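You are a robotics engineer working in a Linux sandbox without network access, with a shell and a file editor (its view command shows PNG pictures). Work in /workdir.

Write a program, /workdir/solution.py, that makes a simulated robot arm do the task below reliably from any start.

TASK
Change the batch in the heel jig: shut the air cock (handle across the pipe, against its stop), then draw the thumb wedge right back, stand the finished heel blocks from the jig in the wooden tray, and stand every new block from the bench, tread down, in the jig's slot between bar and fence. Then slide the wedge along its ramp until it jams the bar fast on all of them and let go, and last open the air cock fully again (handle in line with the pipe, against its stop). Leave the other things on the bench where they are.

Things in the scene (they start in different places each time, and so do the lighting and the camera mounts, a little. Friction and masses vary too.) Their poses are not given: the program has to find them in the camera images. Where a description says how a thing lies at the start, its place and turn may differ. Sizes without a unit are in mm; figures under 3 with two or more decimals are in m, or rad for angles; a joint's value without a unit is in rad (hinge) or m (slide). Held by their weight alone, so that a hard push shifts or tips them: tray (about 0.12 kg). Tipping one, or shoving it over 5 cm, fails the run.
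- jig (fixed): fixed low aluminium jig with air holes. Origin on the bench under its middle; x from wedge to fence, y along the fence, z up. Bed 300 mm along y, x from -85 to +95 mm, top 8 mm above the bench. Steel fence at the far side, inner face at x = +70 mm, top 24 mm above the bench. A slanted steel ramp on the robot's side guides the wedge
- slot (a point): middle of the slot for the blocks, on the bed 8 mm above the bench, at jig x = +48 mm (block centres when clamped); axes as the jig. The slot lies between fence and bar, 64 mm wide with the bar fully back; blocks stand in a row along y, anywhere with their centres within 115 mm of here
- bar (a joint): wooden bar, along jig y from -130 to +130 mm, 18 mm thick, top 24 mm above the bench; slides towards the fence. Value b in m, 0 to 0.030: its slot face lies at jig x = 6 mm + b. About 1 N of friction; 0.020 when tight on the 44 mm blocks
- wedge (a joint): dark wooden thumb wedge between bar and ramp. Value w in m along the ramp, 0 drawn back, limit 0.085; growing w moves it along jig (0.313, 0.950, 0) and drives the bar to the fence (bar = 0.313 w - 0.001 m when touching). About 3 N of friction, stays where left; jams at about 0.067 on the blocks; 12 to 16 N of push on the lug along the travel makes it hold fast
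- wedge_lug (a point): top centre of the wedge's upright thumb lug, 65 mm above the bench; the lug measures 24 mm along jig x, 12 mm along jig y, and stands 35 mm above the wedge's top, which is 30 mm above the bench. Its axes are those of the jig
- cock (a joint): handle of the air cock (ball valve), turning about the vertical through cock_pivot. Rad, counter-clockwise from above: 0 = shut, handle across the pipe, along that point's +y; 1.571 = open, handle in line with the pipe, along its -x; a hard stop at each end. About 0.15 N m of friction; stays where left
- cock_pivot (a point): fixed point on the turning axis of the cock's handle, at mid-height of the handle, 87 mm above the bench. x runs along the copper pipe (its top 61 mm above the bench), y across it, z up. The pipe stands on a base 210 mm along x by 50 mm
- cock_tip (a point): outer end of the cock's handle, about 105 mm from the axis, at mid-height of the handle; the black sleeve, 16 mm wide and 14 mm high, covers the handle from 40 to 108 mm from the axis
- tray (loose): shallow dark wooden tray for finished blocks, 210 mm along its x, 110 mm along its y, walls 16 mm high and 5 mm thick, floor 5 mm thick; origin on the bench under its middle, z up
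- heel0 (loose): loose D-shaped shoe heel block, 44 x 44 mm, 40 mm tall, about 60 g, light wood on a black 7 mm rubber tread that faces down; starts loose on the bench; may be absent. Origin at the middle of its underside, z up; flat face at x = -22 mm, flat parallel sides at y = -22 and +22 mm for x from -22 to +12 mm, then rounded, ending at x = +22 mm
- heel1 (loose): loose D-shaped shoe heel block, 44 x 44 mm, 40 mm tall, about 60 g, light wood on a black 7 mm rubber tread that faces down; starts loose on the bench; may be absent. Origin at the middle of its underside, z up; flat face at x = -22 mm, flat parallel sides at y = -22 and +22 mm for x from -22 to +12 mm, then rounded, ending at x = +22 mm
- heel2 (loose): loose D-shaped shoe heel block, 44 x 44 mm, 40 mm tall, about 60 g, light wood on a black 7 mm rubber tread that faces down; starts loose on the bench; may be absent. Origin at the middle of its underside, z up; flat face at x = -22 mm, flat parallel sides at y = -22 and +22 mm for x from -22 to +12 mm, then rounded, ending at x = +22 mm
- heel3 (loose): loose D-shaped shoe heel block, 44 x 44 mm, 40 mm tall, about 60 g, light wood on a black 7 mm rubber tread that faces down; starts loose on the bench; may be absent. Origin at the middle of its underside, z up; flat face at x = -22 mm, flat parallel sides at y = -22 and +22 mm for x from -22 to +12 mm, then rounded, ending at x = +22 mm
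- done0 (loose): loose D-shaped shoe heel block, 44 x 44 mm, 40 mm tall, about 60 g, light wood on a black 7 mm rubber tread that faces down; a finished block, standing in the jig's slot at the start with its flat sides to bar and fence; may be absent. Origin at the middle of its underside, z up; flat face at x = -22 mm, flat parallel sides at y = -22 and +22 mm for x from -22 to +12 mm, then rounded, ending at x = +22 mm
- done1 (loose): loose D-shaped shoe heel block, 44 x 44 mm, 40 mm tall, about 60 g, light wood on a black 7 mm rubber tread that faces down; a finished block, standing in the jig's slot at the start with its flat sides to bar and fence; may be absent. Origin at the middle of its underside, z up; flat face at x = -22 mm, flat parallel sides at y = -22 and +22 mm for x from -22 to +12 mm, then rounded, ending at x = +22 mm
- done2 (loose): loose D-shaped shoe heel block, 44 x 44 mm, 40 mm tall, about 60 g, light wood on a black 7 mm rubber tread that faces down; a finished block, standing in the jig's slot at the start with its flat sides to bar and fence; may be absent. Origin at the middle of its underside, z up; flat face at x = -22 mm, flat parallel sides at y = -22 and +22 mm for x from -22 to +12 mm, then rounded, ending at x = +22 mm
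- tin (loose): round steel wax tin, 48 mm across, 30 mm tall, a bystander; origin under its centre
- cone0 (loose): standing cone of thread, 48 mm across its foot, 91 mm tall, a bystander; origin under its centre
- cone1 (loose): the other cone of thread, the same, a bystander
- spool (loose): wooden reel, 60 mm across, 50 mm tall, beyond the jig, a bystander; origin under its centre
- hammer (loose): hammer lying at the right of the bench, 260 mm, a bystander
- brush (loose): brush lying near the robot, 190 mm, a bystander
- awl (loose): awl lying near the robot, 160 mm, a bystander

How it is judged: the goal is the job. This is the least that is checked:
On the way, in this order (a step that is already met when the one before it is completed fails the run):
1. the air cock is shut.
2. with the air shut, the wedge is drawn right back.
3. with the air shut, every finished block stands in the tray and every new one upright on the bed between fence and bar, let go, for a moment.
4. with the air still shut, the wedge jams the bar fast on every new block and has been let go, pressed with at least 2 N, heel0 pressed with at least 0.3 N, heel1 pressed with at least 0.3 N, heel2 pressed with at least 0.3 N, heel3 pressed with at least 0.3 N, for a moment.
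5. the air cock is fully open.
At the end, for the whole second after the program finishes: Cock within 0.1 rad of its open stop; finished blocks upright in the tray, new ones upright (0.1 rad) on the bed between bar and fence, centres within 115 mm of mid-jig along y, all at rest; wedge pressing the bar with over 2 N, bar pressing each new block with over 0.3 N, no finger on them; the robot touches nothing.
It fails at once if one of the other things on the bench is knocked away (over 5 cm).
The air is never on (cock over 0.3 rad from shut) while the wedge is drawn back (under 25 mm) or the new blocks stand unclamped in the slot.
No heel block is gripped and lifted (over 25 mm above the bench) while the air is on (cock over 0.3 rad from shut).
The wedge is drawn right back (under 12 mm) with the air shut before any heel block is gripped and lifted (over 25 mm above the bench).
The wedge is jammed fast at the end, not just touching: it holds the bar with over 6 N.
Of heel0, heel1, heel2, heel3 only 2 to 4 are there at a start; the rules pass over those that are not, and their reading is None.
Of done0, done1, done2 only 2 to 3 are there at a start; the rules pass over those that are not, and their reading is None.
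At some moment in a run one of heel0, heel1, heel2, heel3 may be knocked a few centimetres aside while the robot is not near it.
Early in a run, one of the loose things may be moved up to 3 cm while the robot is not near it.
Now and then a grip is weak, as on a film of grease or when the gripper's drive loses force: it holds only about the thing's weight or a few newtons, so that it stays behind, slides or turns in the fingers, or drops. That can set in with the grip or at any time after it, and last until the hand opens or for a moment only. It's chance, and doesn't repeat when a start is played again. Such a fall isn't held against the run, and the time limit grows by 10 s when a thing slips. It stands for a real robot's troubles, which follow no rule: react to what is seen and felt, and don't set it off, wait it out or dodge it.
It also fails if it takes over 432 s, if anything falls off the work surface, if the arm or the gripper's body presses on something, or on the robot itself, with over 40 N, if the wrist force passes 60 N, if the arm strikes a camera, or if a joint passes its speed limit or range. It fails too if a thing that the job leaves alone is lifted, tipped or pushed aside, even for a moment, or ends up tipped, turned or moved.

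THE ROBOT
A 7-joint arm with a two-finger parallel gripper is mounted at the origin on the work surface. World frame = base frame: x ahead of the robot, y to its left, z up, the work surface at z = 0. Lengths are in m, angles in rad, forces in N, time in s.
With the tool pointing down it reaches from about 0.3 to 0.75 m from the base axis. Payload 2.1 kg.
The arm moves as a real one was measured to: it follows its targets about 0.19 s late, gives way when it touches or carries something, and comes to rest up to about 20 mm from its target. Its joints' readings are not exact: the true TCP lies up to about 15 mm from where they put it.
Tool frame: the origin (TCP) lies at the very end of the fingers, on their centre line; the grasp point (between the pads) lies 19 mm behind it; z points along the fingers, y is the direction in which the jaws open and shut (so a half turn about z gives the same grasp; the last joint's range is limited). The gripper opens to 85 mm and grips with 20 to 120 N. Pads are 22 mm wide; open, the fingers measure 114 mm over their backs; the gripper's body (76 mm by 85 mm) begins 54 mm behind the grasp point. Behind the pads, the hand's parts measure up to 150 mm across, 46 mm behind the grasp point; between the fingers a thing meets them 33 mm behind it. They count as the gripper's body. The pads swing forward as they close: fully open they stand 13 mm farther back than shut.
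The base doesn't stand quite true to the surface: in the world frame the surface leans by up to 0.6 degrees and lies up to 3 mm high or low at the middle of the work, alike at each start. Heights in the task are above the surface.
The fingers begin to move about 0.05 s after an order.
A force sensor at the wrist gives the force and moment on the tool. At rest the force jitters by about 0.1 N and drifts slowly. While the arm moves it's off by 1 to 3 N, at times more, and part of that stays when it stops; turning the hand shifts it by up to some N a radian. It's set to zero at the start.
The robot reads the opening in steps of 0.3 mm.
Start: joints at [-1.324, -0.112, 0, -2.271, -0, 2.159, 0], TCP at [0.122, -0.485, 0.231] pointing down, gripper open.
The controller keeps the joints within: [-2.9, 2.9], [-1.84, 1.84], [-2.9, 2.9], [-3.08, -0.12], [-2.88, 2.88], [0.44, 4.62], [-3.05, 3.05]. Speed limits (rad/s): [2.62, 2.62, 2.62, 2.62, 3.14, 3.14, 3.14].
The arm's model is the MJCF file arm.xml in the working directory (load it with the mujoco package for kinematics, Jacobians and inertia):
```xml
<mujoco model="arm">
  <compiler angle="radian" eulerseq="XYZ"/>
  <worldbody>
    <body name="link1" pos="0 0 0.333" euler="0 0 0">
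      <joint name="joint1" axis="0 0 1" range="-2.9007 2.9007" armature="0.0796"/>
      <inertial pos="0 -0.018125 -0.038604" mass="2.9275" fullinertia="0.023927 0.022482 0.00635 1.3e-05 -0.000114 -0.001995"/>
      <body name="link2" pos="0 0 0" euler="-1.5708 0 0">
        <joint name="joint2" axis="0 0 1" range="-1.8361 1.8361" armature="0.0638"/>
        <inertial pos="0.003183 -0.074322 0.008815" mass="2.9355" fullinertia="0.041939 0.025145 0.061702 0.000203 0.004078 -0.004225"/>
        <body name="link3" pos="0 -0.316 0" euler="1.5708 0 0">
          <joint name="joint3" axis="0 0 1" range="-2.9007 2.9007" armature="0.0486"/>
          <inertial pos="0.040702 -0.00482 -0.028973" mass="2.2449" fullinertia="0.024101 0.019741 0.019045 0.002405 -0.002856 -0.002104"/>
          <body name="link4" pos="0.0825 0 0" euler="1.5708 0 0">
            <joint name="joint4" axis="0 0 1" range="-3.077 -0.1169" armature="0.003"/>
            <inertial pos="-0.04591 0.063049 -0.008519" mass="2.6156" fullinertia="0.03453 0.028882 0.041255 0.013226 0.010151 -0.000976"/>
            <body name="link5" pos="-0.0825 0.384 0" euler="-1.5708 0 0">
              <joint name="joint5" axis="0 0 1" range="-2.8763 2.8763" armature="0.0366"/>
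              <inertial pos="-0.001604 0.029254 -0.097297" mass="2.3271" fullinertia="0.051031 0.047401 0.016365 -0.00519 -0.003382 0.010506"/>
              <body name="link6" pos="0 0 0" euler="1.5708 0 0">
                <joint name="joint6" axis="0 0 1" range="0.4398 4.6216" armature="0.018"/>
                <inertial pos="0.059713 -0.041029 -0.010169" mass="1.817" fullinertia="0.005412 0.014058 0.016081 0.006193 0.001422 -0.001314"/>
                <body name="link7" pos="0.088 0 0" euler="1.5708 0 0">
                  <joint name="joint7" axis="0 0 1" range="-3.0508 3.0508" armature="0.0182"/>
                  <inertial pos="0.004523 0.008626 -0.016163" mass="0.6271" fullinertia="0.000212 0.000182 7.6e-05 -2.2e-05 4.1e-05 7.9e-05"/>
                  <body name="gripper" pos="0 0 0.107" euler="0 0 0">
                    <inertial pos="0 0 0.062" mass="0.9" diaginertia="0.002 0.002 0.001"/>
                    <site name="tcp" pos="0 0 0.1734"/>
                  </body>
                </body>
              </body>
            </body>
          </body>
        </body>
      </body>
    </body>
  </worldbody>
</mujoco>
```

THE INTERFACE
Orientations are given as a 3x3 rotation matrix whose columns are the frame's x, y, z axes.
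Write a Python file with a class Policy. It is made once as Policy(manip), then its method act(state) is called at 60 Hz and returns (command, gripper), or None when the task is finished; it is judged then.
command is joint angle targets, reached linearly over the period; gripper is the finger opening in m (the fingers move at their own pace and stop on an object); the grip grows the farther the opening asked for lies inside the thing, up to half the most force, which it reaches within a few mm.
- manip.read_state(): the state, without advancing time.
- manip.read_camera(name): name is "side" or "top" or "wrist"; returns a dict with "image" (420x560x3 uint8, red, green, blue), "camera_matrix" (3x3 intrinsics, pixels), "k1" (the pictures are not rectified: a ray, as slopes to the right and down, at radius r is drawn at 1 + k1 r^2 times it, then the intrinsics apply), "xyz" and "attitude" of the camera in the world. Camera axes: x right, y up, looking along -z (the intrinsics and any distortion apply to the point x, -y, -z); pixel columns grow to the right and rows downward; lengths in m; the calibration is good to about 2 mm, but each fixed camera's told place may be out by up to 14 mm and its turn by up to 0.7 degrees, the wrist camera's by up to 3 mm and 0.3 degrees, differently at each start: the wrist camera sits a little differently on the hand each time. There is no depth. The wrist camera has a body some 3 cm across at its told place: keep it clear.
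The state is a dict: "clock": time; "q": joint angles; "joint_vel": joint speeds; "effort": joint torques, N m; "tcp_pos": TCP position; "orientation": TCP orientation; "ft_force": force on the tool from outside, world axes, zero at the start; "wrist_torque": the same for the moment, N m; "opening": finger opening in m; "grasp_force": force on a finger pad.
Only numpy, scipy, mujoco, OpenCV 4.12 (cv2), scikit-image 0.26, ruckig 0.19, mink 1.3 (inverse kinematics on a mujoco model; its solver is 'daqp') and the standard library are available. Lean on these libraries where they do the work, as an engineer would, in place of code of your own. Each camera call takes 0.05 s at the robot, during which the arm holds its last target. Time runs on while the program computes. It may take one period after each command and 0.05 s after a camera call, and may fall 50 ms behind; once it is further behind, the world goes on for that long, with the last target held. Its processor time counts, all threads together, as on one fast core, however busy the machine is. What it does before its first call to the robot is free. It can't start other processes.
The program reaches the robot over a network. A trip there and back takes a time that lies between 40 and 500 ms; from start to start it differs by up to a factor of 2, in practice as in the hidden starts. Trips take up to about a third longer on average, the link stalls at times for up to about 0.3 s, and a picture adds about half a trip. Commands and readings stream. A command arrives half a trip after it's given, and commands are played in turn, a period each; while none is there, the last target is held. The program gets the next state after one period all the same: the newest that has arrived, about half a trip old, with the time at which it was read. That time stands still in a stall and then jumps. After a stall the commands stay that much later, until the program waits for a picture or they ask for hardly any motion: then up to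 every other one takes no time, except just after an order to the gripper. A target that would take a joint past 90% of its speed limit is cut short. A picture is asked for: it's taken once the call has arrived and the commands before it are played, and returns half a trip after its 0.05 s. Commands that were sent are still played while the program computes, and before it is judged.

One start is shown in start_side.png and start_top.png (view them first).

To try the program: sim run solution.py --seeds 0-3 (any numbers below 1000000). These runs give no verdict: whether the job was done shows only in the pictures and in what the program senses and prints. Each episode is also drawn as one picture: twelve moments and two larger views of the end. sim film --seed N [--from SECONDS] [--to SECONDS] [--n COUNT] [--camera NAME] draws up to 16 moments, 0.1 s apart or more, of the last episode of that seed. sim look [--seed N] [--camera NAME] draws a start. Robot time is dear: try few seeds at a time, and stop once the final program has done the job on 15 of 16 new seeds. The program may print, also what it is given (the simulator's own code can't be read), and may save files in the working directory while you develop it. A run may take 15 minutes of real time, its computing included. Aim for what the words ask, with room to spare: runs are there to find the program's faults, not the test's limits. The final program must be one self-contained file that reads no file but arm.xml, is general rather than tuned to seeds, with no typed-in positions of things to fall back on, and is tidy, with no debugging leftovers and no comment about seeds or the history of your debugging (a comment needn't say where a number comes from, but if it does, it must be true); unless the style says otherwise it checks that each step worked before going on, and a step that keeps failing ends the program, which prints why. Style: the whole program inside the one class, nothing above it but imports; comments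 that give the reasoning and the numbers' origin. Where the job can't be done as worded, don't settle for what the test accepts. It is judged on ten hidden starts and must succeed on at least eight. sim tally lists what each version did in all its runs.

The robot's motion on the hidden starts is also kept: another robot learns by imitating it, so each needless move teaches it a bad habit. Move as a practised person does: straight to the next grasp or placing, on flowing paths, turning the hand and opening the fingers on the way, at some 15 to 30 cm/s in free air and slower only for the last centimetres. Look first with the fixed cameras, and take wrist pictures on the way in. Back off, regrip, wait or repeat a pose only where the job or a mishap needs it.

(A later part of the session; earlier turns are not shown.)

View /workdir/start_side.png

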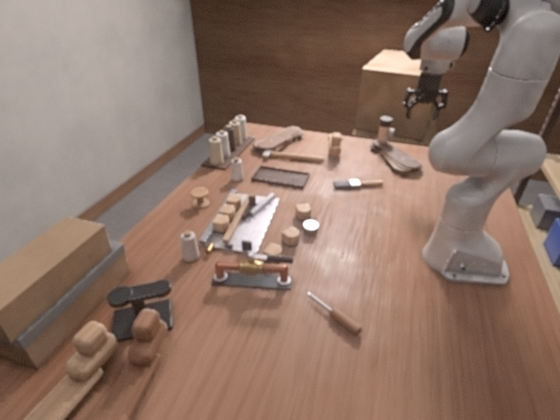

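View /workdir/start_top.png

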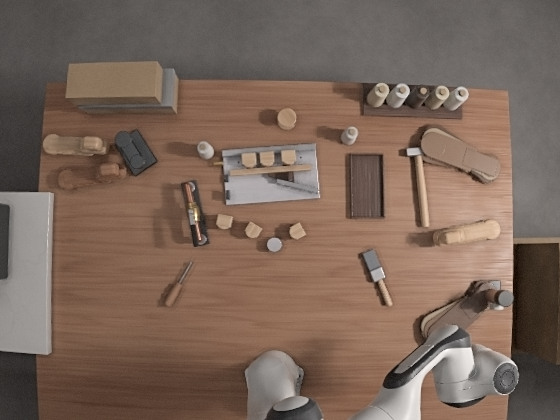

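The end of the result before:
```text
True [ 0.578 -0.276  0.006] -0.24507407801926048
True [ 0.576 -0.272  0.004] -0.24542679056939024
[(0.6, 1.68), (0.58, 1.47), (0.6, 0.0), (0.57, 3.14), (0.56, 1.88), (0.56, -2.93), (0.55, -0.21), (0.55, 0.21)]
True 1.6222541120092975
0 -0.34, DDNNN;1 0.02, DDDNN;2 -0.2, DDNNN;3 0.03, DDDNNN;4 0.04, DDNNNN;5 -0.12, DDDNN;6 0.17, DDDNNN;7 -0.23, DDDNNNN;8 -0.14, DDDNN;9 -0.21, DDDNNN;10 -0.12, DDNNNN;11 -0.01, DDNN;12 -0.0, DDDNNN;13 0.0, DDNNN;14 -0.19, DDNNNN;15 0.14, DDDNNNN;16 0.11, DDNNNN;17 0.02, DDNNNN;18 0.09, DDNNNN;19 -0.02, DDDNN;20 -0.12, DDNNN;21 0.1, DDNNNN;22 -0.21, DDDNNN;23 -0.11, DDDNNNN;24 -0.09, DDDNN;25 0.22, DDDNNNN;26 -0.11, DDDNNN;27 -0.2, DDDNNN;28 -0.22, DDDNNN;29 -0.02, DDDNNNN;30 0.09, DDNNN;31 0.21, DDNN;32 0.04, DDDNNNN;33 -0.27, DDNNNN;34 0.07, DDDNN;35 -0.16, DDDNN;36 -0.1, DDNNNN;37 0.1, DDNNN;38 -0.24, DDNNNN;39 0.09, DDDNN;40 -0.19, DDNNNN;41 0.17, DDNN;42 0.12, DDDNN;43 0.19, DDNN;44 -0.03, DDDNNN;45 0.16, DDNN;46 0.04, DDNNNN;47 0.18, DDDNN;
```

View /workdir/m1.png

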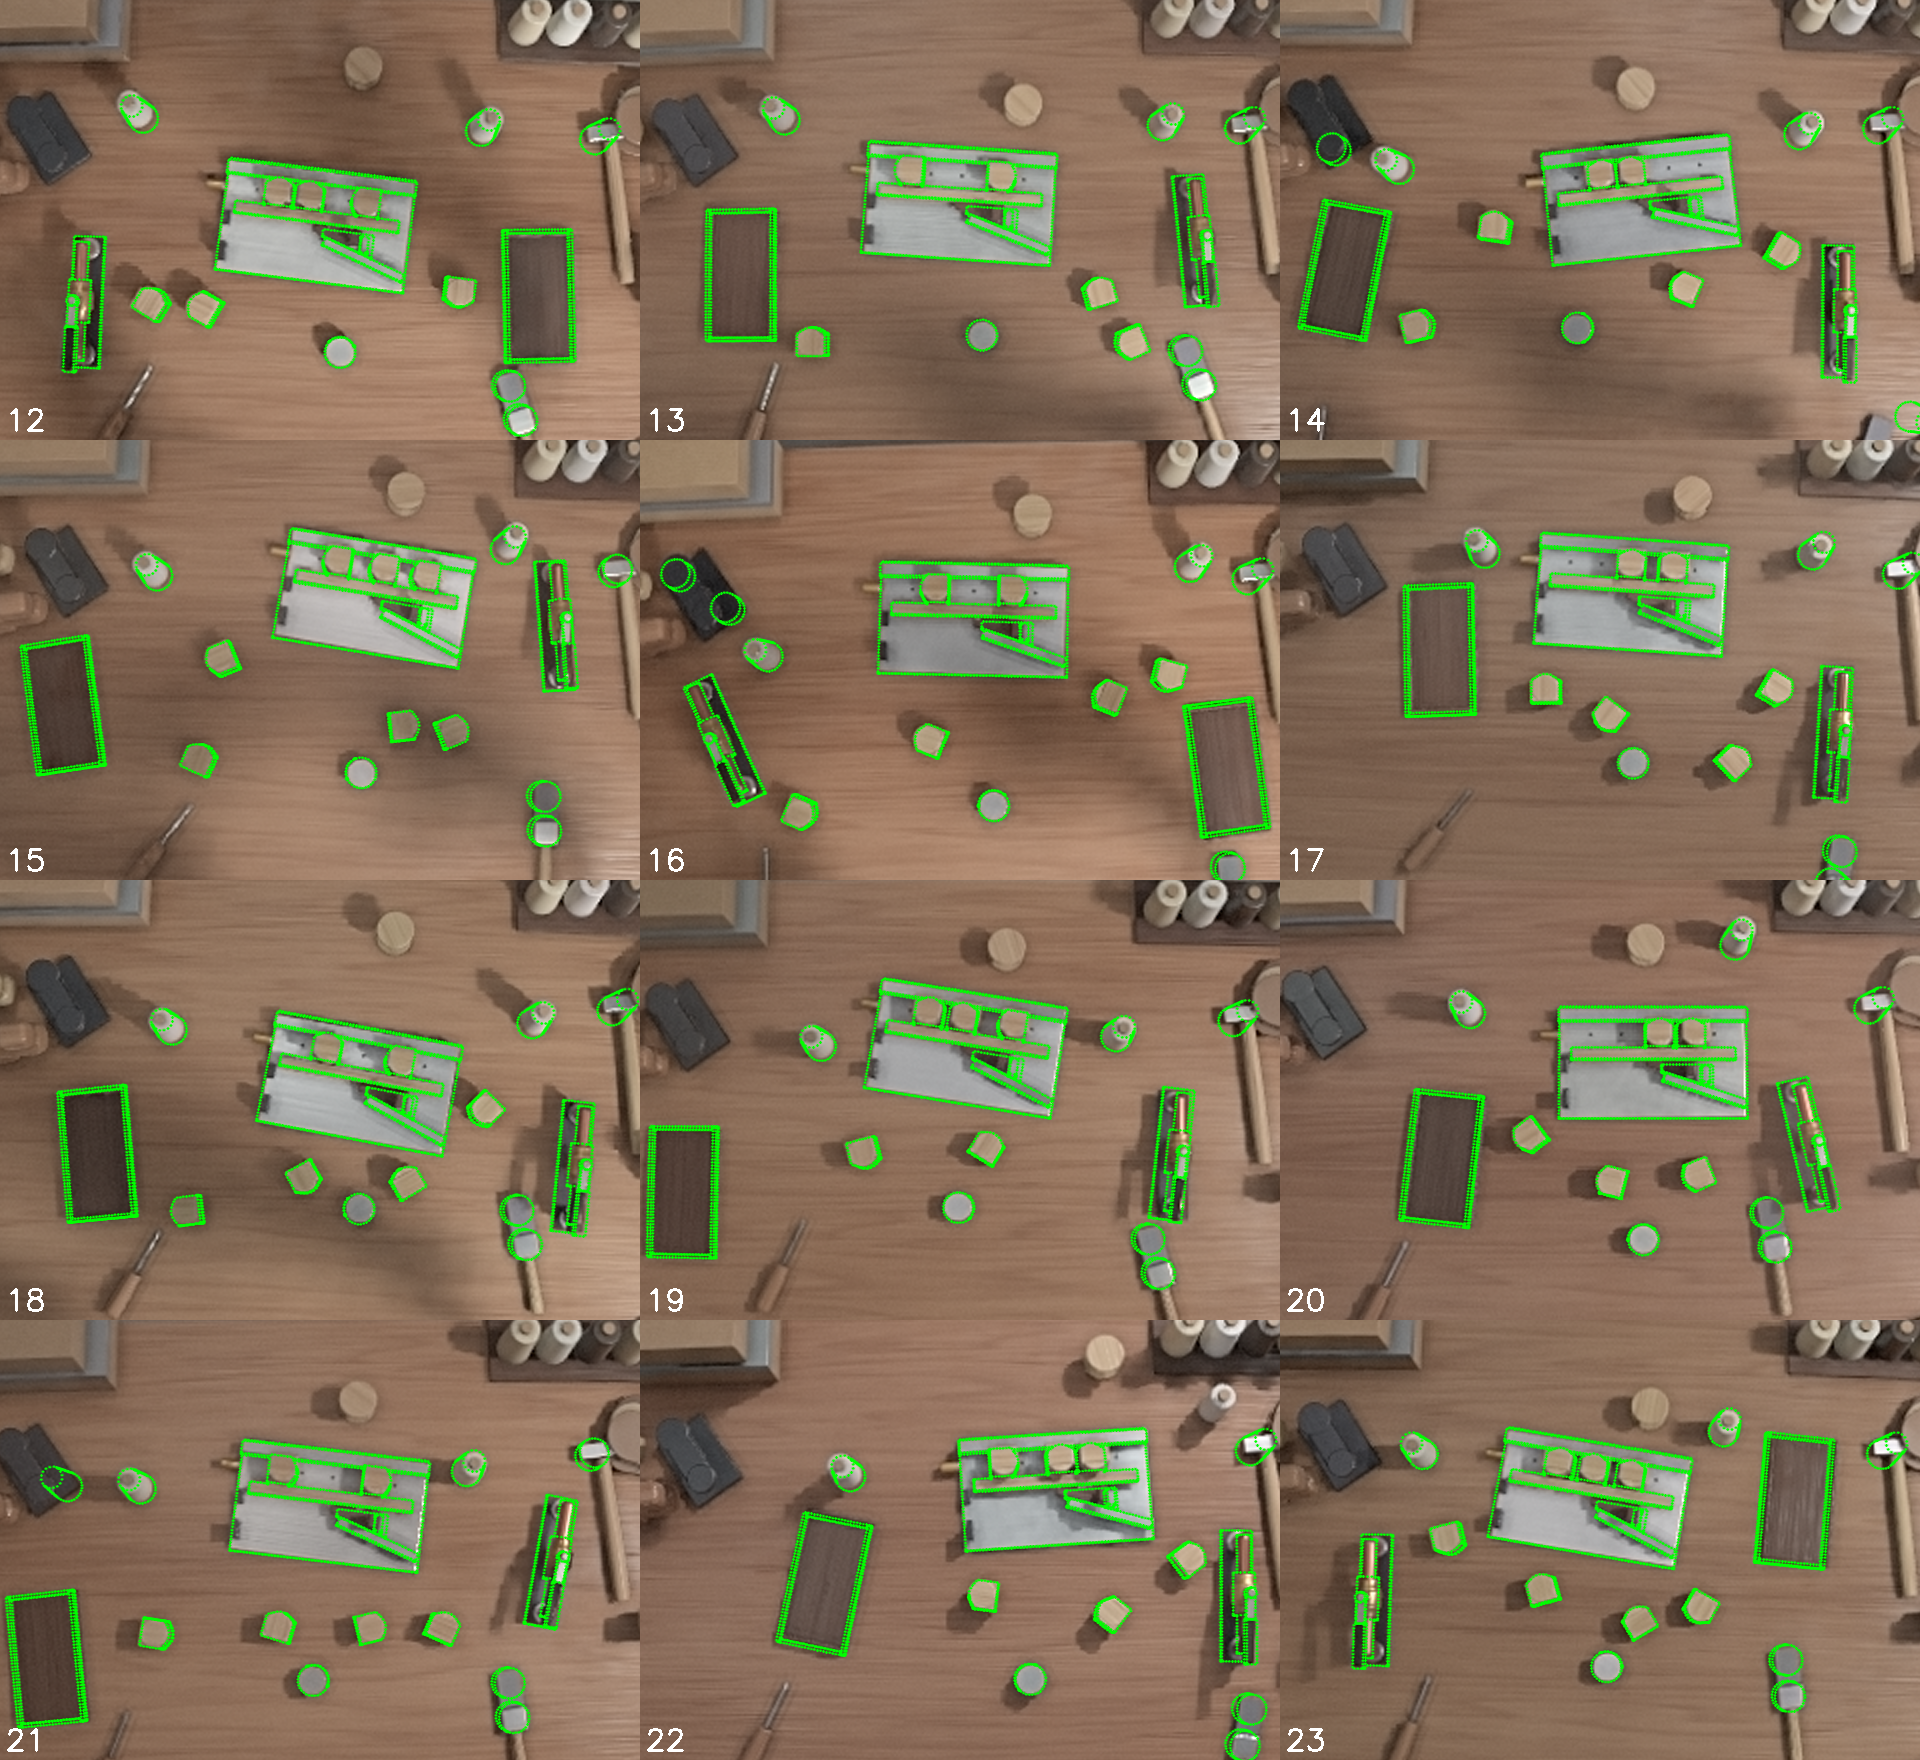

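```bash
cd /workdir; time sim run dev/dbg.py --seeds 9,22,32,6
```

```text
seed 9: ran (92.04 s, 3.77 s of it while the program computed)
  peaks (forces smoothed over 0.04 s; joint_speed as a share of its limit): {'wrist_N': 13.95, 'joint_speed': 0.53}
  printed:
    A block doesn't look right in its place; taking a closer look.
    Batch changed in 90 s.
    data/run_17992244835.pkl trip 0.33 wc [-0.2  0.9  1.6]
seed 22: ran (81.41 s, 2.79 s of it while the program computed)
  peaks (forces smoothed over 0.04 s; joint_speed as a share of its limit): {'wrist_N': 13.82, 'joint_speed': 0.44}
  printed:
    Batch changed in 80 s.
    data/run_17992244829.pkl trip 0.32 wc [-1.3  0.1  0.3]
seed 32: ran (86.84 s, 3.01 s of it while the program computed)
  peaks (forces smoothed over 0.04 s; joint_speed as a share of its limit): {'wrist_N': 13.97, 'joint_speed': 0.53}
  printed:
    Batch changed in 85 s.
    data/run_17992244863.pkl trip 0.21 wc [ 0.  -0.6  2.1]
seed 6: ran (82.79 s, 2.24 s of it while the program computed)
  peaks (forces smoothed over 0.04 s; joint_speed as a share of its limit): {'wrist_N': 15.22, 'joint_speed': 0.41}
  printed:
    Batch changed in 81 s.
    data/run_17992244807.pkl trip 0.32 wc [-0.2  0.7  3. ]
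seed 6 drawn, picture: /workdir/pics/film_9_6.png
seed 9 drawn, picture: /workdir/pics/film_9_9.png
seed 22 drawn, picture: /workdir/pics/film_9_22.png
seed 32 drawn, picture: /workdir/pics/film_9_32.png
4 run

real	2m34.545s
user	0m0.028s
sys	0m0.008s
```

```bash
cd /workdir; python dev/show.py 244835 efp | cut -c1-170; cp m0.png m2.png; for k in 244829 244863 244807; do echo; python dev/show.py $k e | cut -c1-150; done; python dev/show.py 244829 p; python dev/show.py 244835 t
```

View /workdir/m2.png

View /workdir/m1.png

```text
1.48 1 fit 0 2 0.52 [123.0, -484.5, 230.4] -1.324 -1.0 []
3.82 2 fit 1 6 0.68 [478.4, -285.0, 0.2] 0.209 1.0 [1.4481]
5.82 2 GRIP 0.016 True 0.0148 59.0 ([-1.1, 0.4, 0.5], [0.0, 0.001, 0.0]) [2.0, -3.0, -4.9]
7.64 2 PRESS 6 7.6 ([-1.6, 0.8, 1.1], [0.005, -0.002, 0.001]) [7.7, 0.5, -2.1]
10.03 3 fit 2 6 0.68 [642.9, -7.3, 3.0] 0.096 1.0 [0.0185, 0.0548]
11.89 3 GRIP 0.024 True 0.0226 59.1 ([-1.3, -0.7, 0.2], [-0.002, -0.001, -0.003]) [3.3, 1.8, -2.2]
13.62 3 PRESS 8 7.5 ([-1.2, 0.1, 0.1], [-0.002, -0.001, -0.001]) [-0.5, -7.6, -0.2]
14.03 3 WEDGE [7.5479, -0.0002]
14.03 3 plan 0.15 6.5 [0.694, -0.064, 0.031, -1.475, 0.0, 0.0] 0.064 True [0.366, 0.406, 0.028, -1.767, 0.0, 0.0]
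15.62 4 fit 2 6 0.66 [642.4, -7.5, 2.3] 0.101 1.0 [0.0176, -0.0005]
15.62 4 fit 0 2 0.7 [695.8, -64.3, 31.4] -3.033 1.0 []
15.62 4 fit 0 2 0.39 [694.8, -64.8, 30.9] 1.667 1.0 []
15.62 4 fit 0 2 0.61 [695.8, -64.6, 31.4] -1.453 1.0 []
15.62 4 fit 0 2 0.36 [697.6, -64.1, 31.2] 0.1 1.0 []
15.62 4 plan 0.16 7.3 [0.696, -0.064, 0.031, -1.462, 0.0, 0.0] 0.064 True [0.366, 0.406, 0.028, -1.767, -0.0, 0.0]
17.35 4 GRIP 0.044 True 0.0425 61.9 ([-0.5, -1.1, 0.9], [-0.0, -0.001, -0.002]) [5.4, 0.1, -1.0]
21.12 5 fit 0 5 0.68 [433.9, 405.3, 6.5] -0.214 1.0 []
22.73 5 PRESS 2.5 3.2 ([-1.6, -3.4, -3.7], [-0.001, -0.009, -0.004]) [0.9, 1.0, -3.2]
23.2 5 plan 0.31 6.5 [0.681, 0.069, 0.03, -1.47, 0.0, 0.0] 0.064 True [0.434, 0.405, 0.032, -1.785, 0.0, 0.0]
26.0 6 fit 2 6 0.77 [643.6, -4.3, 2.6] 0.102 1.0 [-0.0011, -0.0005]
26.0 6 fit 0 2 0.66 [682.6, 72.0, 31.0] -3.059 1.0 []
26.0 6 fit 0 2 0.49 [684.2, 72.2, 31.2] 1.64 1.0 []
26.0 6 fit 0 2 0.51 [682.5, 72.0, 30.3] -1.463 1.0 []
26.0 6 fit 0 2 0.47 [687.0, 72.5, 31.2] 0.087 1.0 []
26.0 6 plan 0.16 6.9 [0.683, 0.072, 0.031, -1.488, 0.0, 0.0] 0.064 True [0.434, 0.405, 0.032, -1.785, -0.0, 0.0]
27.73 6 GRIP 0.044 True 0.0425 60.9 ([-0.2, -0.2, 0.8], [0.0, 0.001, -0.001]) [4.8, 0.9, 0.7]
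31.05 6 PRESS 2.5 2.4 ([-2.1, -1.9, -3.2], [-0.002, -0.007, -0.006]) [1.2, 0.6, -2.4]
31.48 6 plan 0.32 6.4 [0.688, 0.015, 0.031, -1.468, 0.0, 0.0] 0.064 True [0.5, 0.391, 0.032, -1.785, 0.0, 0.0]
34.33 7 fit 2 6 0.74 [642.9, -4.7, 2.1] 0.103 1.0 [-0.001, -0.0005]
34.33 7 fit 0 2 0.61 [688.6, 10.3, 31.5] -3.049 1.0 []
34.33 7 fit 0 2 0.37 [690.5, 9.4, 30.5] -1.504 1.0 []
34.33 7 fit 0 2 0.44 [690.8, 10.9, 30.4] 1.619 1.0 []
34.33 7 fit 0 2 0.38 [693.3, 9.9, 30.7] 0.093 1.0 []
34.33 7 fit 0 2 0.63 [688.6, 10.4, 31.0] -3.07 1.0 []
34.33 7 fit 0 2 0.33 [690.5, 9.2, 30.3] -1.493 1.0 []
34.33 7 fit 0 2 0.46 [689.6, 10.7, 30.4] 1.489 1.0 []
34.33 7 fit 0 2 0.41 [694.1, 10.1, 30.4] 0.018 1.0 []
34.33 7 plan 0.16 7.3 [0.689, 0.01, 0.031, -1.499, 0.0, 0.0] 0.064 True [0.5, 0.391, 0.032, -1.785, -0.0, 0.0]
36.17 7 GRIP 0.044 True 0.0425 60.8 ([-0.3, -0.5, 1.3], [0.0, -0.002, -0.002]) [3.7, -0.8, -0.2]
39.47 7 PRESS 2.5 3.3 ([-2.0, -0.6, -2.1], [-0.002, -0.004, -0.008]) [0.8, 0.0, -3.3]
41.29 8 fit 0 2 0.77 [369.2, 415.3, 30.6] 2.923 1.0 []
41.29 8 fit 0 2 0.52 [369.5, 415.6, 31.2] 1.352 1.0 []
41.29 8 fit 0 2 0.45 [369.5, 415.2, 31.3] -1.781 1.0 []
41.29 8 fit 0 2 0.35 [370.9, 415.0, 31.3] -0.211 1.0 []
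41.29 8 fit 0 2 0.66 [499.5, 391.6, 31.5] 2.951 1.0 []
41.29 8 fit 0 2 0.4 [499.8, 391.8, 31.5] 1.361 1.0 []
41.29 8 fit 0 2 0.39 [503.1, 391.0, 31.7] -0.189 1.0 []
41.29 8 fit 0 2 0.58 [499.6, 391.6, 31.2] -1.761 1.0 []
41.29 8 fit 0 2 0.66 [499.5, 391.7, 31.5] 2.951 1.0 []
41.29 8 fit 0 2 0.39 [499.8, 391.9, 31.6] 1.436 1.0 []
41.29 8 fit 0 2 0.53 [499.7, 391.5, 31.3] -1.745 1.0 []
41.29 8 fit 0 2 0.39 [503.1, 391.0, 31.7] -0.188 1.0 []
41.29 8 fit 0 2 0.71 [433.8, 404.1, 31.0] 2.929 1.0 []
41.29 8 fit 0 2 0.41 [434.2, 404.5, 31.6] 1.372 1.0 []
41.29 8 fit 0 2 0.5 [434.0, 403.9, 31.1] -1.772 1.0 []
41.29 8 fit 0 2 0.35 [435.3, 403.7, 31.3] -0.214 1.0 []
41.29 8 fit 0 2 0.71 [433.8, 404.1, 31.0] 2.929 1.0 []
41.29 8 fit 0 2 0.42 [434.7, 404.4, 31.5] 0.835 1.0 []
41.29 8 fit 0 2 0.27 [435.2, 404.0, 31.8] 2.064 1.0 []
41.29 8 fit 0 2 0.28 [435.9, 400.0, 31.5] -1.468 1.0 []
41.29 8 plan 1.22 12.9 [0.475, 0.265, 0.023, -0.405, 0.0, 0.0] 0.064 True [0.675, 0.056, 0.03, -1.468, 0.0, 0.0]
43.5 9 fit 0 2 0.57 [478.4, 276.7, 25.0] 2.738 1.0 []
43.5 9 fit 0 2 0.57 [478.5, 276.4, 24.9] 1.196 1.0 []
43.5 9 fit 0 2 0.46 [477.5, 276.5, 24.8] -1.93 1.0 []
43.5 9 fit 0 2 0.37 [480.5, 276.8, 25.3] -0.455 1.0 []
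43.5 9 fit 0 2 0.63 [478.2, 276.3, 24.7] 2.767 1.0 []
43.5 9 fit 0 2 0.55 [478.5, 276.6, 24.8] 1.227 1.0 []
43.5 9 fit 0 2 0.56 [477.7, 276.4, 25.3] -1.869 1.0 []
43.5 9 fit 0 2 0.32 [481.0, 278.1, 25.2] -0.471 1.0 []
43.5 9 plan 0.56 12.9 [0.478, 0.276, 0.025, -0.375, 0.0, 0.0] 0.064 True [0.675, 0.056, 0.03, -1.468, 0.0, 0.0]
45.23 9 GRIP 0.044 True 0.0428 62.1 ([0.8, -0.4, 1.9], [-0.0, -0.002, 0.002]) [0.1, 0.3, -1.1]
48.08 9 PRESS 2.5 5.7 ([0.4, -0.2, 4.9], [-0.003, -0.0, -0.001]) [2.1, 0.3, -5.7]
48.45 9 plan 0.67 12.9 [0.474, 0.099, 0.023, -0.795, 0.0, 0.0] 0.064 True [0.681, -0.001, 0.03, -1.468, 0.0, 0.0]
50.44 10 fit 0 2 0.68 [476.0, 106.0, 22.3] 2.392 1.0 []
50.44 10 fit 0 2 0.47 [476.7, 106.2, 22.5] 0.793 1.0 []
50.44 10 fit 0 2 0.35 [477.1, 104.9, 22.2] -0.8 1.0 []
50.44 10 fit 0 2 0.45 [476.1, 105.7, 22.3] -2.347 1.0 []
50.44 10 plan 0.38 12.9 [0.476, 0.106, 0.022, -0.75, 0.0, -0.0] 0.064 True [0.681, -0.001, 0.03, -1.468, 0.0, 0.0]
52.17 10 GRIP 0.044 True 0.0428 62.8 ([0.7, -0.7, 2.2], [-0.001, -0.002, 0.003]) [-0.4, -0.2, -0.7]
54.25 11 fit 2 6 0.69 [643.0, -4.6, 2.6] 0.103 1.0 [-0.0011, -0.0007]
54.25 11 fit 0 2 0.32 [666.5, 69.4, 30.3] 0.116 1.0 []
54.25 11 fit 0 2 0.31 [666.6, 69.0, 30.6] -1.456 1.0 []
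54.25 11 fit 0 2 0.37 [666.3, 70.4, 30.5] 1.699 1.0 []
54.25 11 fit 0 2 0.31 [665.7, 69.4, 30.5] -3.065 1.0 []
54.25 11 fit 0 2 0.5 [664.7, 73.9, 30.2] 1.879 1.0 []
54.25 11 fit 0 2 0.58 [665.0, 72.8, 30.7] 0.336 1.0 []
54.25 11 fit 0 2 0.35 [664.1, 71.8, 30.4] -1.05 1.0 []
54.25 11 fit 0 2 0.42 [661.7, 72.1, 30.5] -2.744 1.0 []
55.89 11 PRESS 2.5 3.8 ([-0.3, -0.1, 1.1], [-0.002, -0.0, -0.001]) [0.6, 0.5, -3.8]
56.27 11 plan 4.91 7.1 [0.49, -0.199, 0.026, -2.778, -0.3, -0.0] 0.064 True [0.687, -0.06, 0.034, -1.467, -0.3, 0.0]
59.06 12 fit 0 2 0.75 [491.9, -196.1, 21.9] -1.195 1.0 []
59.06 12 fit 0 2 0.48 [491.2, -195.4, 20.8] 0.427 1.0 []
59.06 12 fit 0 2 0.42 [490.6, -193.3, 21.1] 1.954 1.0 []
59.06 12 fit 0 2 0.54 [491.4, -195.9, 20.7] -2.777 1.0 []
59.06 12 plan 4.26 6.7 [0.49, -0.197, 0.025, -2.766, -0.3, -0.0] 0.064 True [0.687, -0.06, 0.034, -1.467, -0.3, 0.0]
61.34 12 GRIP 0.044 True 0.0422 60.7 ([0.3, 2.3, 1.1], [-0.001, 0.004, -0.004]) [-0.5, -0.1, -0.9]
63.73 13 fit 2 6 0.7 [642.4, -1.5, 3.3] 0.106 1.0 [-0.0009, -0.0039]
63.73 13 fit 0 2 0.69 [680.8, -0.5, 32.1] 1.672 1.0 []
63.73 13 fit 0 2 0.57 [680.7, -1.4, 30.5] 0.092 1.0 []
63.73 13 fit 0 2 0.39 [678.9, -1.5, 31.7] -3.004 1.0 []
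63.73 13 fit 0 2 0.35 [680.7, -2.3, 31.4] -1.487 1.0 []
65.45 13 PRESS 2.5 3.9 ([-1.0, 0.8, 1.3], [-0.003, 0.004, -0.002]) [0.9, -1.6, -3.9]
67.54 14 fit 2 6 0.77 [642.8, -2.9, 3.6] 0.103 1.0 [-0.0008, 0.0012]
67.54 14 fit 0 2 0.76 [681.4, -2.1, 31.2] 1.674 1.0 []
67.54 14 fit 0 2 0.5 [680.9, -2.4, 31.8] -3.017 1.0 []
67.54 14 fit 0 2 0.68 [681.4, -2.0, 31.3] 0.102 1.0 []
67.54 14 fit 0 2 0.53 [681.7, -6.1, 31.8] -1.468 1.0 []
67.54 14 fit 0 2 0.83 [686.0, -56.7, 31.9] 0.113 1.0 []
67.54 14 fit 0 2 0.64 [686.0, -56.7, 31.7] 1.67 1.0 []
67.54 14 fit 0 2 0.68 [685.9, -57.0, 31.9] -1.46 1.0 []
67.54 14 fit 0 2 0.42 [682.6, -57.1, 31.9] -3.042 1.0 []
67.54 14 fit 0 2 0.71 [665.6, 72.2, 31.3] 1.905 1.0 []
67.54 14 fit 0 2 0.59 [665.5, 72.1, 31.4] -2.802 1.0 []
67.54 14 fit 0 2 0.6 [666.3, 70.6, 31.7] 0.354 1.0 []
67.54 14 fit 0 2 0.51 [665.8, 70.3, 31.7] -1.197 1.0 []
67.54 14 plan 0.23 6.6 [0.666, 0.072, 0.031, -1.237, 0.0, 0.0] 0.064 True [0.675, 0.058, 0.032, -1.468, -0.0, 0.0]
69.33 15 fit 2 6 0.86 [644.1, -4.3, 4.0] 0.103 1.0 [-0.0009, 0.0012]
69.33 15 fit 0 2 0.71 [666.3, 72.4, 31.6] 1.898 1.0 []
69.33 15 fit 0 2 0.62 [666.6, 72.5, 31.7] 0.298 1.0 []
69.33 15 fit 0 2 0.56 [666.8, 71.2, 32.0] -1.263 1.0 []
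69.33 15 fit 0 2 0.53 [665.8, 72.4, 32.5] -2.791 1.0 []
69.33 15 plan 0.12 6.4 [0.666, 0.072, 0.032, -1.244, 0.0, 0.0] 0.064 True [0.676, 0.056, 0.032, -1.468, -0.0, 0.0]
71.15 15 GRIP 0.044 True 0.0428 62.9 ([1.7, -1.0, 1.8], [0.002, -0.004, 0.002]) [0.3, -0.4, 0.0]
72.76 16 fit 2 6 0.76 [643.5, -4.3, 3.1] 0.103 1.0 [-0.0009, 0.0012]
74.39 16 PRESS 2.5 3.3 ([-0.9, -0.5, -0.8], [0.0, -0.002, -0.003]) [0.8, 0.4, -3.3]
76.71 17 fit 2 6 0.81 [642.8, -5.8, 4.0] 0.1 1.0 [-0.0005, 0.0003]
76.71 17 fit 0 2 0.81 [681.3, -2.0, 31.6] 1.68 1.0 []
76.71 17 fit 0 2 0.56 [680.3, -2.3, 32.3] -2.99 1.0 []
76.71 17 fit 0 2 0.64 [681.4, -2.0, 31.8] 0.099 1.0 []
76.71 17 fit 0 2 0.52 [682.0, -6.9, 32.2] -1.451 1.0 []
76.71 17 fit 0 2 0.81 [685.9, -56.8, 32.4] 0.109 1.0 []
76.71 17 fit 0 2 0.64 [685.9, -56.9, 32.7] -1.461 1.0 []
76.71 17 fit 0 2 0.62 [685.7, -56.8, 32.3] 1.674 1.0 []
76.71 17 fit 0 2 0.43 [681.6, -57.2, 32.4] -3.053 1.0 []
76.71 17 fit 0 2 0.74 [674.9, 55.5, 31.4] 1.663 1.0 []
76.71 17 fit 0 2 0.49 [674.7, 54.5, 31.8] -3.053 1.0 []
76.71 17 fit 0 2 0.71 [674.9, 55.8, 32.0] 0.099 1.0 []
76.71 17 fit 0 2 0.49 [674.9, 54.0, 31.8] -1.47 1.0 []
78.69 17 GRIP 0.024 True 0.0223 59.0 ([-1.3, 0.5, 0.6], [0.0, 0.0, -0.003]) [3.0, 1.2, 1.4]
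80.63 17 PRESS 15 14.4 ([-0.7, 2.7, 1.3], [0.0, -0.0, -0.0]) [4.1, 13.8, -1.4]
81.07 17 WEDGE [14.3737, 0.0695]
82.5 18 fit 2 6 0.77 [642.4, -5.5, 3.9] 0.1 1.0 [0.0202, 0.0673]
82.5 18 fit 0 2 0.64 [689.3, -0.6, 32.3] 1.674 1.0 []
82.5 18 fit 0 2 0.65 [689.3, -0.6, 32.1] 0.098 1.0 []
82.5 18 fit 0 2 0.41 [689.0, -0.8, 32.6] -3.03 1.0 []
82.5 18 fit 0 2 0.35 [686.0, -5.8, 32.3] -1.443 1.0 []
82.5 18 fit 0 2 0.77 [695.1, -55.8, 32.5] 0.107 1.0 []
82.5 18 fit 0 2 0.52 [690.6, -56.4, 32.8] -1.478 1.0 []
82.5 18 fit 0 2 0.5 [694.9, -55.3, 33.0] 1.667 1.0 []
82.5 18 fit 0 2 0.53 [688.4, -56.6, 32.5] -3.043 1.0 []
82.5 18 fit 0 2 0.66 [683.3, 57.4, 32.2] 1.699 1.0 []
82.5 18 fit 0 2 0.42 [683.0, 56.3, 32.3] -3.068 1.0 []
82.5 18 fit 0 2 0.41 [683.7, 56.3, 31.9] 0.082 1.0 []
82.5 18 fit 0 2 0.32 [684.0, 51.8, 32.1] -1.461 1.0 []
84.47 19 fit 1 6 0.6 [478.4, -287.3, -1.6] 0.205 1.0 [0.0041]
86.38 19 GRIP 0.016 True 0.0148 59.7 ([-0.2, -0.1, 0.6], [0.002, -0.002, 0.0]) [1.8, 0.9, -4.4]
88.72 19 PRESS 6 9.2 ([2.1, 5.2, 0.4], [-0.002, -0.0, -0.003]) [1.1, -9.2, -1.1]

5.61 2 GRIP 0.016 True 0.0148 59.2 ([-0.5, 0.4, 0.5], [0.001, 0.001, -0.0]) [1.4, -3.8, -6.4]
7.85 2 PRESS 6 8.4 ([-1.7, 0.1, 1.3], [0.002, 0.0, 0.003]) [8.4, -0.5, -0.7]
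12.09 3 GRIP 0.024 True 0.0226 59.1 ([-0.7, 0.1, 0.3], [-0.002, 0.002, -0.001]) [3.1, -0.9, -2.7]
13.75 3 PRESS 8 7.9 ([-1.6, -0.6, 0.2], [-0.003, 0.001, -0.001]) [-0.8, -7.9, -0.1]
14.21 3 WEDGE [7.8519, -0.001]
14.21 3 plan 0.13 6.2 [0.696, -0.179, 0.031, -1.51, 0.0, 0.0] 0.064 True [0.438, 0.256, 0.028, -1.77, -0.0, 0.0]
15.77 4 plan 0.14 6.8 [0.698, -0.184, 0.032, -1.501, 0.0, 0.0] 0.064 True [0.438, 0.256, 0.028, -1.77, -0.0, 0.0]
17.57 4 GRIP 0.044 True 0.0425 61.6 ([-0.7, -0.2, 0.2], [-0.001, 0.002, -0.002]) [1.1, -0.2, 0.6]
22.86 5 PRESS 2.5 6.0 ([-1.8, -1.9, -0.3], [-0.002, -0.003, -0.005]) [2.7, 2.2, -6.0]
23.25 5 plan 0.28 6.8 [0.688, -0.04, 0.031, -1.511, 0.0, 0.0] 0.064 True [0.512, 0.252, 0.028, -1.795, 0.0, 0.0]
25.82 6 plan 0.15 7.5 [0.692, -0.041, 0.032, -1.501, 0.0, -0.0] 0.064 True [0.512, 0.252, 0.028, -1.795, -0.0, 0.0]
27.52 6 GRIP 0.044 True 0.0425 62.2 ([-0.7, 0.6, 0.8], [-0.002, 0.004, -0.002]) [5.0, -0.4, -2.3]
30.52 6 PRESS 2.5 3.4 ([-2.1, -0.5, 1.2], [-0.004, -0.0, -0.006]) [1.5, 0.9, -3.4]
30.94 6 plan 0.28 6.1 [0.696, -0.13, 0.032, -1.511, 0.0, 0.0] 0.064 True [0.578, 0.237, 0.028, -1.795, -0.0, 0.0]
33.58 7 plan 0.15 7.5 [0.696, -0.13, 0.032, -1.505, 0.0, -0.0] 0.064 True [0.578, 0.237, 0.028, -1.795, -0.0, 0.0]
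35.32 7 GRIP 0.044 True 0.0425 62.2 ([-0.6, -0.2, 0.7], [-0.002, 0.002, -0.001]) [5.2, -0.8, -2.2]
38.57 7 PRESS 2.5 4.4 ([-1.8, 0.3, 1.3], [-0.003, 0.002, -0.007]) [1.7, 0.9, -4.4]
40.27 8 plan 0.14 12.4 [0.481, -0.009, 0.023, -1.701, 0.0, 0.0] 0.064 True [0.683, -0.065, 0.03, -1.508, -0.0, 0.0]
42.34 9 plan 0.1 12.4 [0.484, -0.003, 0.022, -1.7, 0.0, 0.0] 0.064 True [0.683, -0.065, 0.03, -1.508, -0.0, 0.0]
44.0 9 GRIP 0.044 True 0.043 61.3 ([-0.6, 0.0, 1.7], [-0.002, 0.002, 0.001]) [-0.4, 0.8, 0.2]
46.58 9 PRESS 2.5 2.6 ([2.1, 1.4, 3.7], [0.001, 0.005, 0.001]) [1.1, -0.7, -2.6]
47.0 9 plan 0.71 12.4 [0.453, -0.209, 0.023, -2.221, 0.0, 0.0] 0.064 True [0.686, -0.122, 0.031, -1.508, 0.0, 0.0]
49.07 10 plan 0.4 12.4 [0.453, -0.205, 0.021, -2.267, 0.0, 0.0] 0.064 True [0.686, -0.122, 0.031, -1.508, 0.0, 0.0]
50.83 10 GRIP 0.044 True 0.043 61.8 ([0.1, 0.1, 2.2], [-0.002, 0.003, 0.001]) [-0.8, -0.2, -0.1]
54.67 11 PRESS 2.5 3.7 ([-0.6, 0.1, 0.3], [-0.0, 0.002, -0.002]) [1.4, -0.4, -3.7]
55.16 11 plan 4.61 10.9 [0.536, -0.335, 0.026, -2.513, -0.3, 0.0] 0.064 True [0.69, -0.181, 0.034, -1.507, -0.3, 0.0]
57.42 12 plan 4.1 10.9 [0.523, -0.322, 0.024, -2.402, -0.3, 0.0] 0.064 True [0.69, -0.181, 0.034, -1.507, -0.3, 0.0]
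59.63 12 GRIP 0.044 True 0.0425 60.5 ([0.6, 1.7, 0.8], [-0.003, 0.006, -0.002]) [-0.2, -0.1, -0.7]
63.64 13 PRESS 2.5 3.1 ([-1.4, 1.0, -1.5], [-0.003, 0.005, -0.003]) [1.0, -1.3, -3.1]
67.83 14 GRIP 0.024 True 0.0223 59.8 ([-2.1, -1.3, 0.4], [-0.0, -0.004, -0.006]) [2.6, -0.1, -1.3]
69.84 14 PRESS 15 13.8 ([-0.7, 1.2, 1.5], [-0.0, -0.003, -0.001]) [4.4, 13.1, -1.0]
70.38 14 WEDGE [13.761, 0.0679]
75.85 16 GRIP 0.016 True 0.0151 59.1 ([-0.2, 0.1, 0.4], [-0.001, 0.001, 0.001]) [1.5, -1.1, -2.4]
78.17 16 PRESS 6 9.1 ([2.5, 5.2, 0.1], [-0.002, -0.001, 0.001]) [-0.5, -9.1, 0.5]

5.24 2 GRIP 0.016 True 0.0151 58.0 ([-0.5, 0.5, 0.5], [0.005, 0.001, -0.001]) [4.2, -3.3, -4.1]
7.01 2 PRESS 6 8.7 ([-3.2, 0.6, 1.3], [0.003, 0.003, -0.001]) [8.7, 0.7, -1.1]
10.91 3 GRIP 0.024 True 0.0226 58.7 ([-0.5, -0.2, 1.4], [-0.001, 0.002, 0.0]) [3.5, 1.1, -4.1]
12.58 3 PRESS 8 8.6 ([-0.7, -0.1, 1.2], [-0.001, 0.001, 0.001]) [-3.2, -7.9, 1.3]
12.97 3 WEDGE [8.5677, -0.0004]
12.97 3 plan 0.05 6.2 [0.621, -0.145, 0.03, -1.639, 0.0, 0.0] 0.064 True [0.375, 0.39, 0.027, -1.547, -0.0, 0.0]
14.49 4 plan 0.05 6.6 [0.622, -0.145, 0.031, -1.636, 0.0, -0.0] 0.064 True [0.375, 0.39, 0.027, -1.547, -0.0, 0.0]
16.11 4 GRIP 0.044 True 0.0425 62.2 ([-0.8, 0.3, 0.8], [-0.003, 0.004, -0.002]) [2.2, 0.1, -0.8]
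21.23 5 PRESS 2.5 6.9 ([-0.5, -1.4, 1.8], [-0.002, -0.002, -0.004]) [1.0, 1.7, -6.9]
21.62 5 plan 0.09 6.5 [0.629, -0.021, 0.03, -1.638, 0.0, 0.0] 0.064 True [0.444, 0.394, 0.026, -1.552, 0.0, 0.0]
24.33 6 plan 0.04 7.1 [0.632, -0.014, 0.032, -1.639, 0.0, 0.0] 0.064 True [0.444, 0.394, 0.026, -1.552, -0.0, 0.0]
25.93 6 GRIP 0.044 True 0.0425 61.9 ([-0.8, 0.2, 0.9], [-0.001, 0.003, -0.003]) [5.3, 1.3, -1.5]
30.28 7 PRESS 2.5 7.7 ([-0.2, -1.7, 5.9], [0.001, -0.005, 0.001]) [2.5, 2.5, -7.7]
30.71 7 plan 0.08 6.2 [0.627, -0.063, 0.031, -1.635, 0.0, 0.0] 0.064 True [0.512, 0.394, 0.025, -1.551, -0.0, 0.0]
33.38 8 plan 0.04 6.9 [0.627, -0.069, 0.031, -1.635, 0.0, 0.0] 0.064 True [0.512, 0.394, 0.025, -1.551, -0.0, 0.0]
34.99 8 GRIP 0.044 True 0.0425 62.3 ([-0.6, 1.2, 1.3], [-0.002, 0.005, -0.002]) [5.2, -1.3, -1.7]
38.38 8 PRESS 2.5 6.8 ([-0.0, -0.8, 5.8], [-0.003, 0.0, -0.004]) [2.4, 1.7, -6.8]
39.95 9 plan 2.24 12.7 [0.446, 0.234, 0.022, 0.647, 0.0, 0.0] 0.064 True [0.623, 0.011, 0.03, -1.635, 0.0, 0.0]
42.6 10 plan 1.18 12.7 [0.449, 0.245, 0.021, 0.682, 0.0, -0.0] 0.064 True [0.623, 0.011, 0.03, -1.635, 0.0, 0.0]
44.21 10 GRIP 0.044 True 0.0428 62.6 ([0.7, -0.6, 2.0], [-0.001, -0.003, -0.001]) [0.4, -0.1, -0.9]
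47.07 10 PRESS 2.5 3.5 ([0.5, 0.4, 1.9], [-0.019, 0.001, -0.003]) [1.6, 0.2, -3.5]
47.5 10 plan 0.62 12.7 [0.428, -0.147, 0.022, -2.256, 0.0, 0.0] 0.064 True [0.62, -0.046, 0.031, -1.635, 0.0, 0.0]
49.46 11 plan 0.31 12.7 [0.401, -0.132, 0.022, -2.254, 0.0, 0.0] 0.064 True [0.62, -0.046, 0.031, -1.635, 0.0, 0.0]
51.09 11 GRIP 0.044 True 0.0428 62.7 ([-0.4, -0.1, 2.3], [-0.001, 0.002, 0.001]) [-0.3, 0.4, 0.4]
54.47 12 PRESS 2.5 4.9 ([-0.8, -0.1, 1.8], [-0.001, 0.001, -0.002]) [0.9, -0.3, -4.9]
54.91 12 plan 0.16 12.7 [0.407, -0.221, 0.021, -1.473, 0.0, 0.0] 0.064 True [0.616, -0.102, 0.031, -1.633, 0.0, 0.0]
56.99 13 plan 0.09 12.7 [0.407, -0.222, 0.02, -1.46, 0.0, 0.0] 0.064 True [0.616, -0.102, 0.031, -1.633, 0.0, 0.0]
58.58 13 GRIP 0.044 True 0.0428 62.9 ([0.6, 0.5, 2.4], [-0.001, -0.001, 0.004]) [-0.1, 0.2, 0.1]
62.23 14 PRESS 2.5 2.8 ([-1.3, 0.0, -0.4], [-0.001, 0.001, -0.003]) [0.7, 0.1, -2.8]
62.64 14 plan 1.29 12.7 [0.399, 0.177, 0.021, -0.343, 0.0, 0.0] 0.064 True [0.612, -0.161, 0.031, -1.636, -0.0, 0.0]
64.95 15 plan 0.65 12.7 [0.4, 0.176, 0.021, -0.349, 0.0, 0.0] 0.064 True [0.612, -0.161, 0.031, -1.636, 0.0, 0.0]
66.53 15 GRIP 0.044 True 0.0428 62.8 ([0.9, -0.6, 2.6], [-0.001, -0.003, 0.004]) [-0.2, 0.1, -0.4]
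70.78 16 PRESS 2.5 3.0 ([-0.9, 0.5, -0.3], [-0.001, 0.002, -0.002]) [0.8, 0.2, -3.0]
74.72 17 GRIP 0.024 True 0.0223 58.9 ([-1.0, 1.2, 0.7], [-0.001, 0.002, -0.001]) [3.0, 0.4, -0.9]
76.61 17 PRESS 15 14.2 ([0.7, 5.8, 1.7], [-0.0, 0.002, 0.001]) [6.2, 12.9, -0.7]
77.01 17 WEDGE [14.2488, 0.0727]
81.52 19 GRIP 0.016 True 0.0148 59.7 ([-0.1, 0.1, 0.8], [0.001, 0.0, 0.001]) [1.2, 0.1, -4.7]
83.72 19 PRESS 6 9.6 ([3.7, 5.1, 0.4], [-0.001, -0.004, -0.002]) [-1.5, -9.7, 0.2]

5.39 2 GRIP 0.016 True 0.0148 59.1 ([-0.6, 0.8, 0.6], [0.001, 0.0, -0.0]) [0.6, -2.7, -6.1]
7.47 2 PRESS 6 8.2 ([-2.3, 0.5, 1.6], [0.001, -0.001, 0.002]) [8.0, -1.7, -1.4]
11.7 3 GRIP 0.024 True 0.0226 59.1 ([-0.9, -0.6, -0.0], [0.0, -0.001, -0.001]) [2.8, 0.2, -3.5]
13.44 3 PRESS 8 7.2 ([-1.7, -0.2, -0.2], [-0.001, -0.001, -0.001]) [-3.3, -6.4, 3.3]
13.9 3 WEDGE [7.1831, -0.0008]
13.9 3 plan 0.11 6.3 [0.639, -0.193, 0.031, -1.61, 0.0, 0.0] 0.064 True [0.342, 0.295, 0.028, -1.385, 0.0, 0.0]
15.59 4 plan 0.11 7.0 [0.64, -0.193, 0.031, -1.603, 0.0, 0.0] 0.064 True [0.342, 0.295, 0.028, -1.385, -0.0, 0.0]
17.27 4 GRIP 0.044 True 0.0425 61.8 ([-0.5, -0.6, 0.8], [-0.001, -0.0, -0.001]) [2.0, -0.1, -1.0]
22.7 5 PRESS 2.5 7.1 ([-1.3, -2.6, -0.2], [-0.001, -0.003, -0.004]) [2.5, 2.2, -7.1]
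23.12 5 plan 0.21 6.8 [0.644, -0.065, 0.03, -1.611, 0.0, 0.0] 0.064 True [0.419, 0.32, 0.027, -1.399, -0.0, 0.0]
25.98 6 plan 0.11 7.2 [0.647, -0.061, 0.032, -1.61, 0.0, 0.0] 0.064 True [0.419, 0.32, 0.027, -1.399, -0.0, 0.0]
27.68 6 GRIP 0.044 True 0.0425 61.5 ([-0.3, -0.2, 1.4], [-0.0, 0.001, -0.001]) [4.4, -0.6, -1.2]
31.04 6 PRESS 2.5 4.7 ([-0.5, -1.5, 2.1], [-0.002, -0.002, -0.003]) [1.9, 1.6, -4.7]
31.47 6 plan 0.21 6.7 [0.645, -0.104, 0.031, -1.611, 0.0, 0.0] 0.064 True [0.486, 0.332, 0.027, -1.399, 0.0, 0.0]
34.33 7 plan 0.11 7.1 [0.645, -0.112, 0.031, -1.608, 0.0, 0.0] 0.064 True [0.486, 0.332, 0.027, -1.399, -0.0, 0.0]
36.06 7 GRIP 0.044 True 0.0425 61.8 ([-0.6, 0.3, 1.4], [0.0, 0.001, -0.002]) [4.5, -1.2, -2.4]
39.48 7 PRESS 2.5 3.7 ([-0.2, -1.4, 2.9], [-0.002, -0.002, -0.003]) [1.0, 0.8, -3.7]
41.24 8 plan 0.18 12.8 [0.527, 0.2, 0.023, -1.324, 0.0, 0.0] 0.064 True [0.638, -0.063, 0.03, -1.611, -0.0, 0.0]
42.8 9 plan 0.14 12.8 [0.534, 0.211, 0.023, -1.394, 0.0, 0.0] 0.064 True [0.638, -0.063, 0.03, -1.611, -0.0, 0.0]
44.63 9 GRIP 0.044 True 0.0428 63.4 ([0.7, -0.1, 2.0], [-0.003, 0.0, 0.001]) [-0.2, -0.3, -0.7]
47.38 9 PRESS 2.5 2.9 ([-0.2, 0.5, 1.5], [0.0, 0.0, -0.002]) [1.1, -0.4, -2.9]
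47.78 9 plan 0.51 12.8 [0.438, -0.176, 0.023, -2.125, 0.0, 0.0] 0.064 True [0.635, -0.12, 0.031, -1.611, -0.0, 0.0]
50.08 10 plan 0.29 12.8 [0.438, -0.172, 0.021, -2.16, 0.0, 0.0] 0.064 True [0.635, -0.12, 0.031, -1.611, 0.0, 0.0]
51.89 10 GRIP 0.044 True 0.0428 62.9 ([-0.5, -0.2, 2.0], [-0.0, 0.001, 0.001]) [-0.0, -0.3, -1.1]
55.77 11 PRESS 2.5 4.0 ([-0.8, -0.3, 0.9], [-0.001, 0.0, -0.002]) [0.8, -0.6, -4.0]
56.13 11 plan 0.62 12.7 [0.41, 0.112, 0.023, -2.234, 0.0, 0.0] 0.064 True [0.633, -0.177, 0.031, -1.609, 0.0, 0.0]
58.43 12 plan 0.38 12.7 [0.421, 0.165, 0.022, -2.304, 0.0, -0.0] 0.064 True [0.633, -0.177, 0.031, -1.609, -0.0, 0.0]
60.26 12 GRIP 0.044 True 0.0428 62.8 ([-0.7, -0.8, 1.7], [-0.002, -0.001, -0.001]) [-0.4, -0.0, -1.2]
64.56 13 PRESS 2.5 3.6 ([-0.6, 0.4, 0.9], [-0.0, 0.001, -0.002]) [1.3, -0.9, -3.6]
68.73 14 GRIP 0.024 True 0.0223 60.0 ([-2.4, 0.7, 0.2], [-0.001, 0.002, -0.004]) [2.6, -1.2, -3.3]
71.72 14 PRESS 15 15.1 ([-1.7, 1.0, 1.7], [-0.001, 0.003, -0.001]) [6.3, 13.7, -1.7]
72.11 14 WEDGE [15.0873, 0.0714]
77.2 16 GRIP 0.016 True 0.0148 59.2 ([-0.4, 0.3, 0.6], [-0.001, 0.001, 0.001]) [1.1, -0.4, -3.7]
79.53 16 PRESS 6 9.6 ([3.6, 4.4, 0.1], [-0.001, -0.004, -0.001]) [-3.1, -9.2, -0.1]
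```

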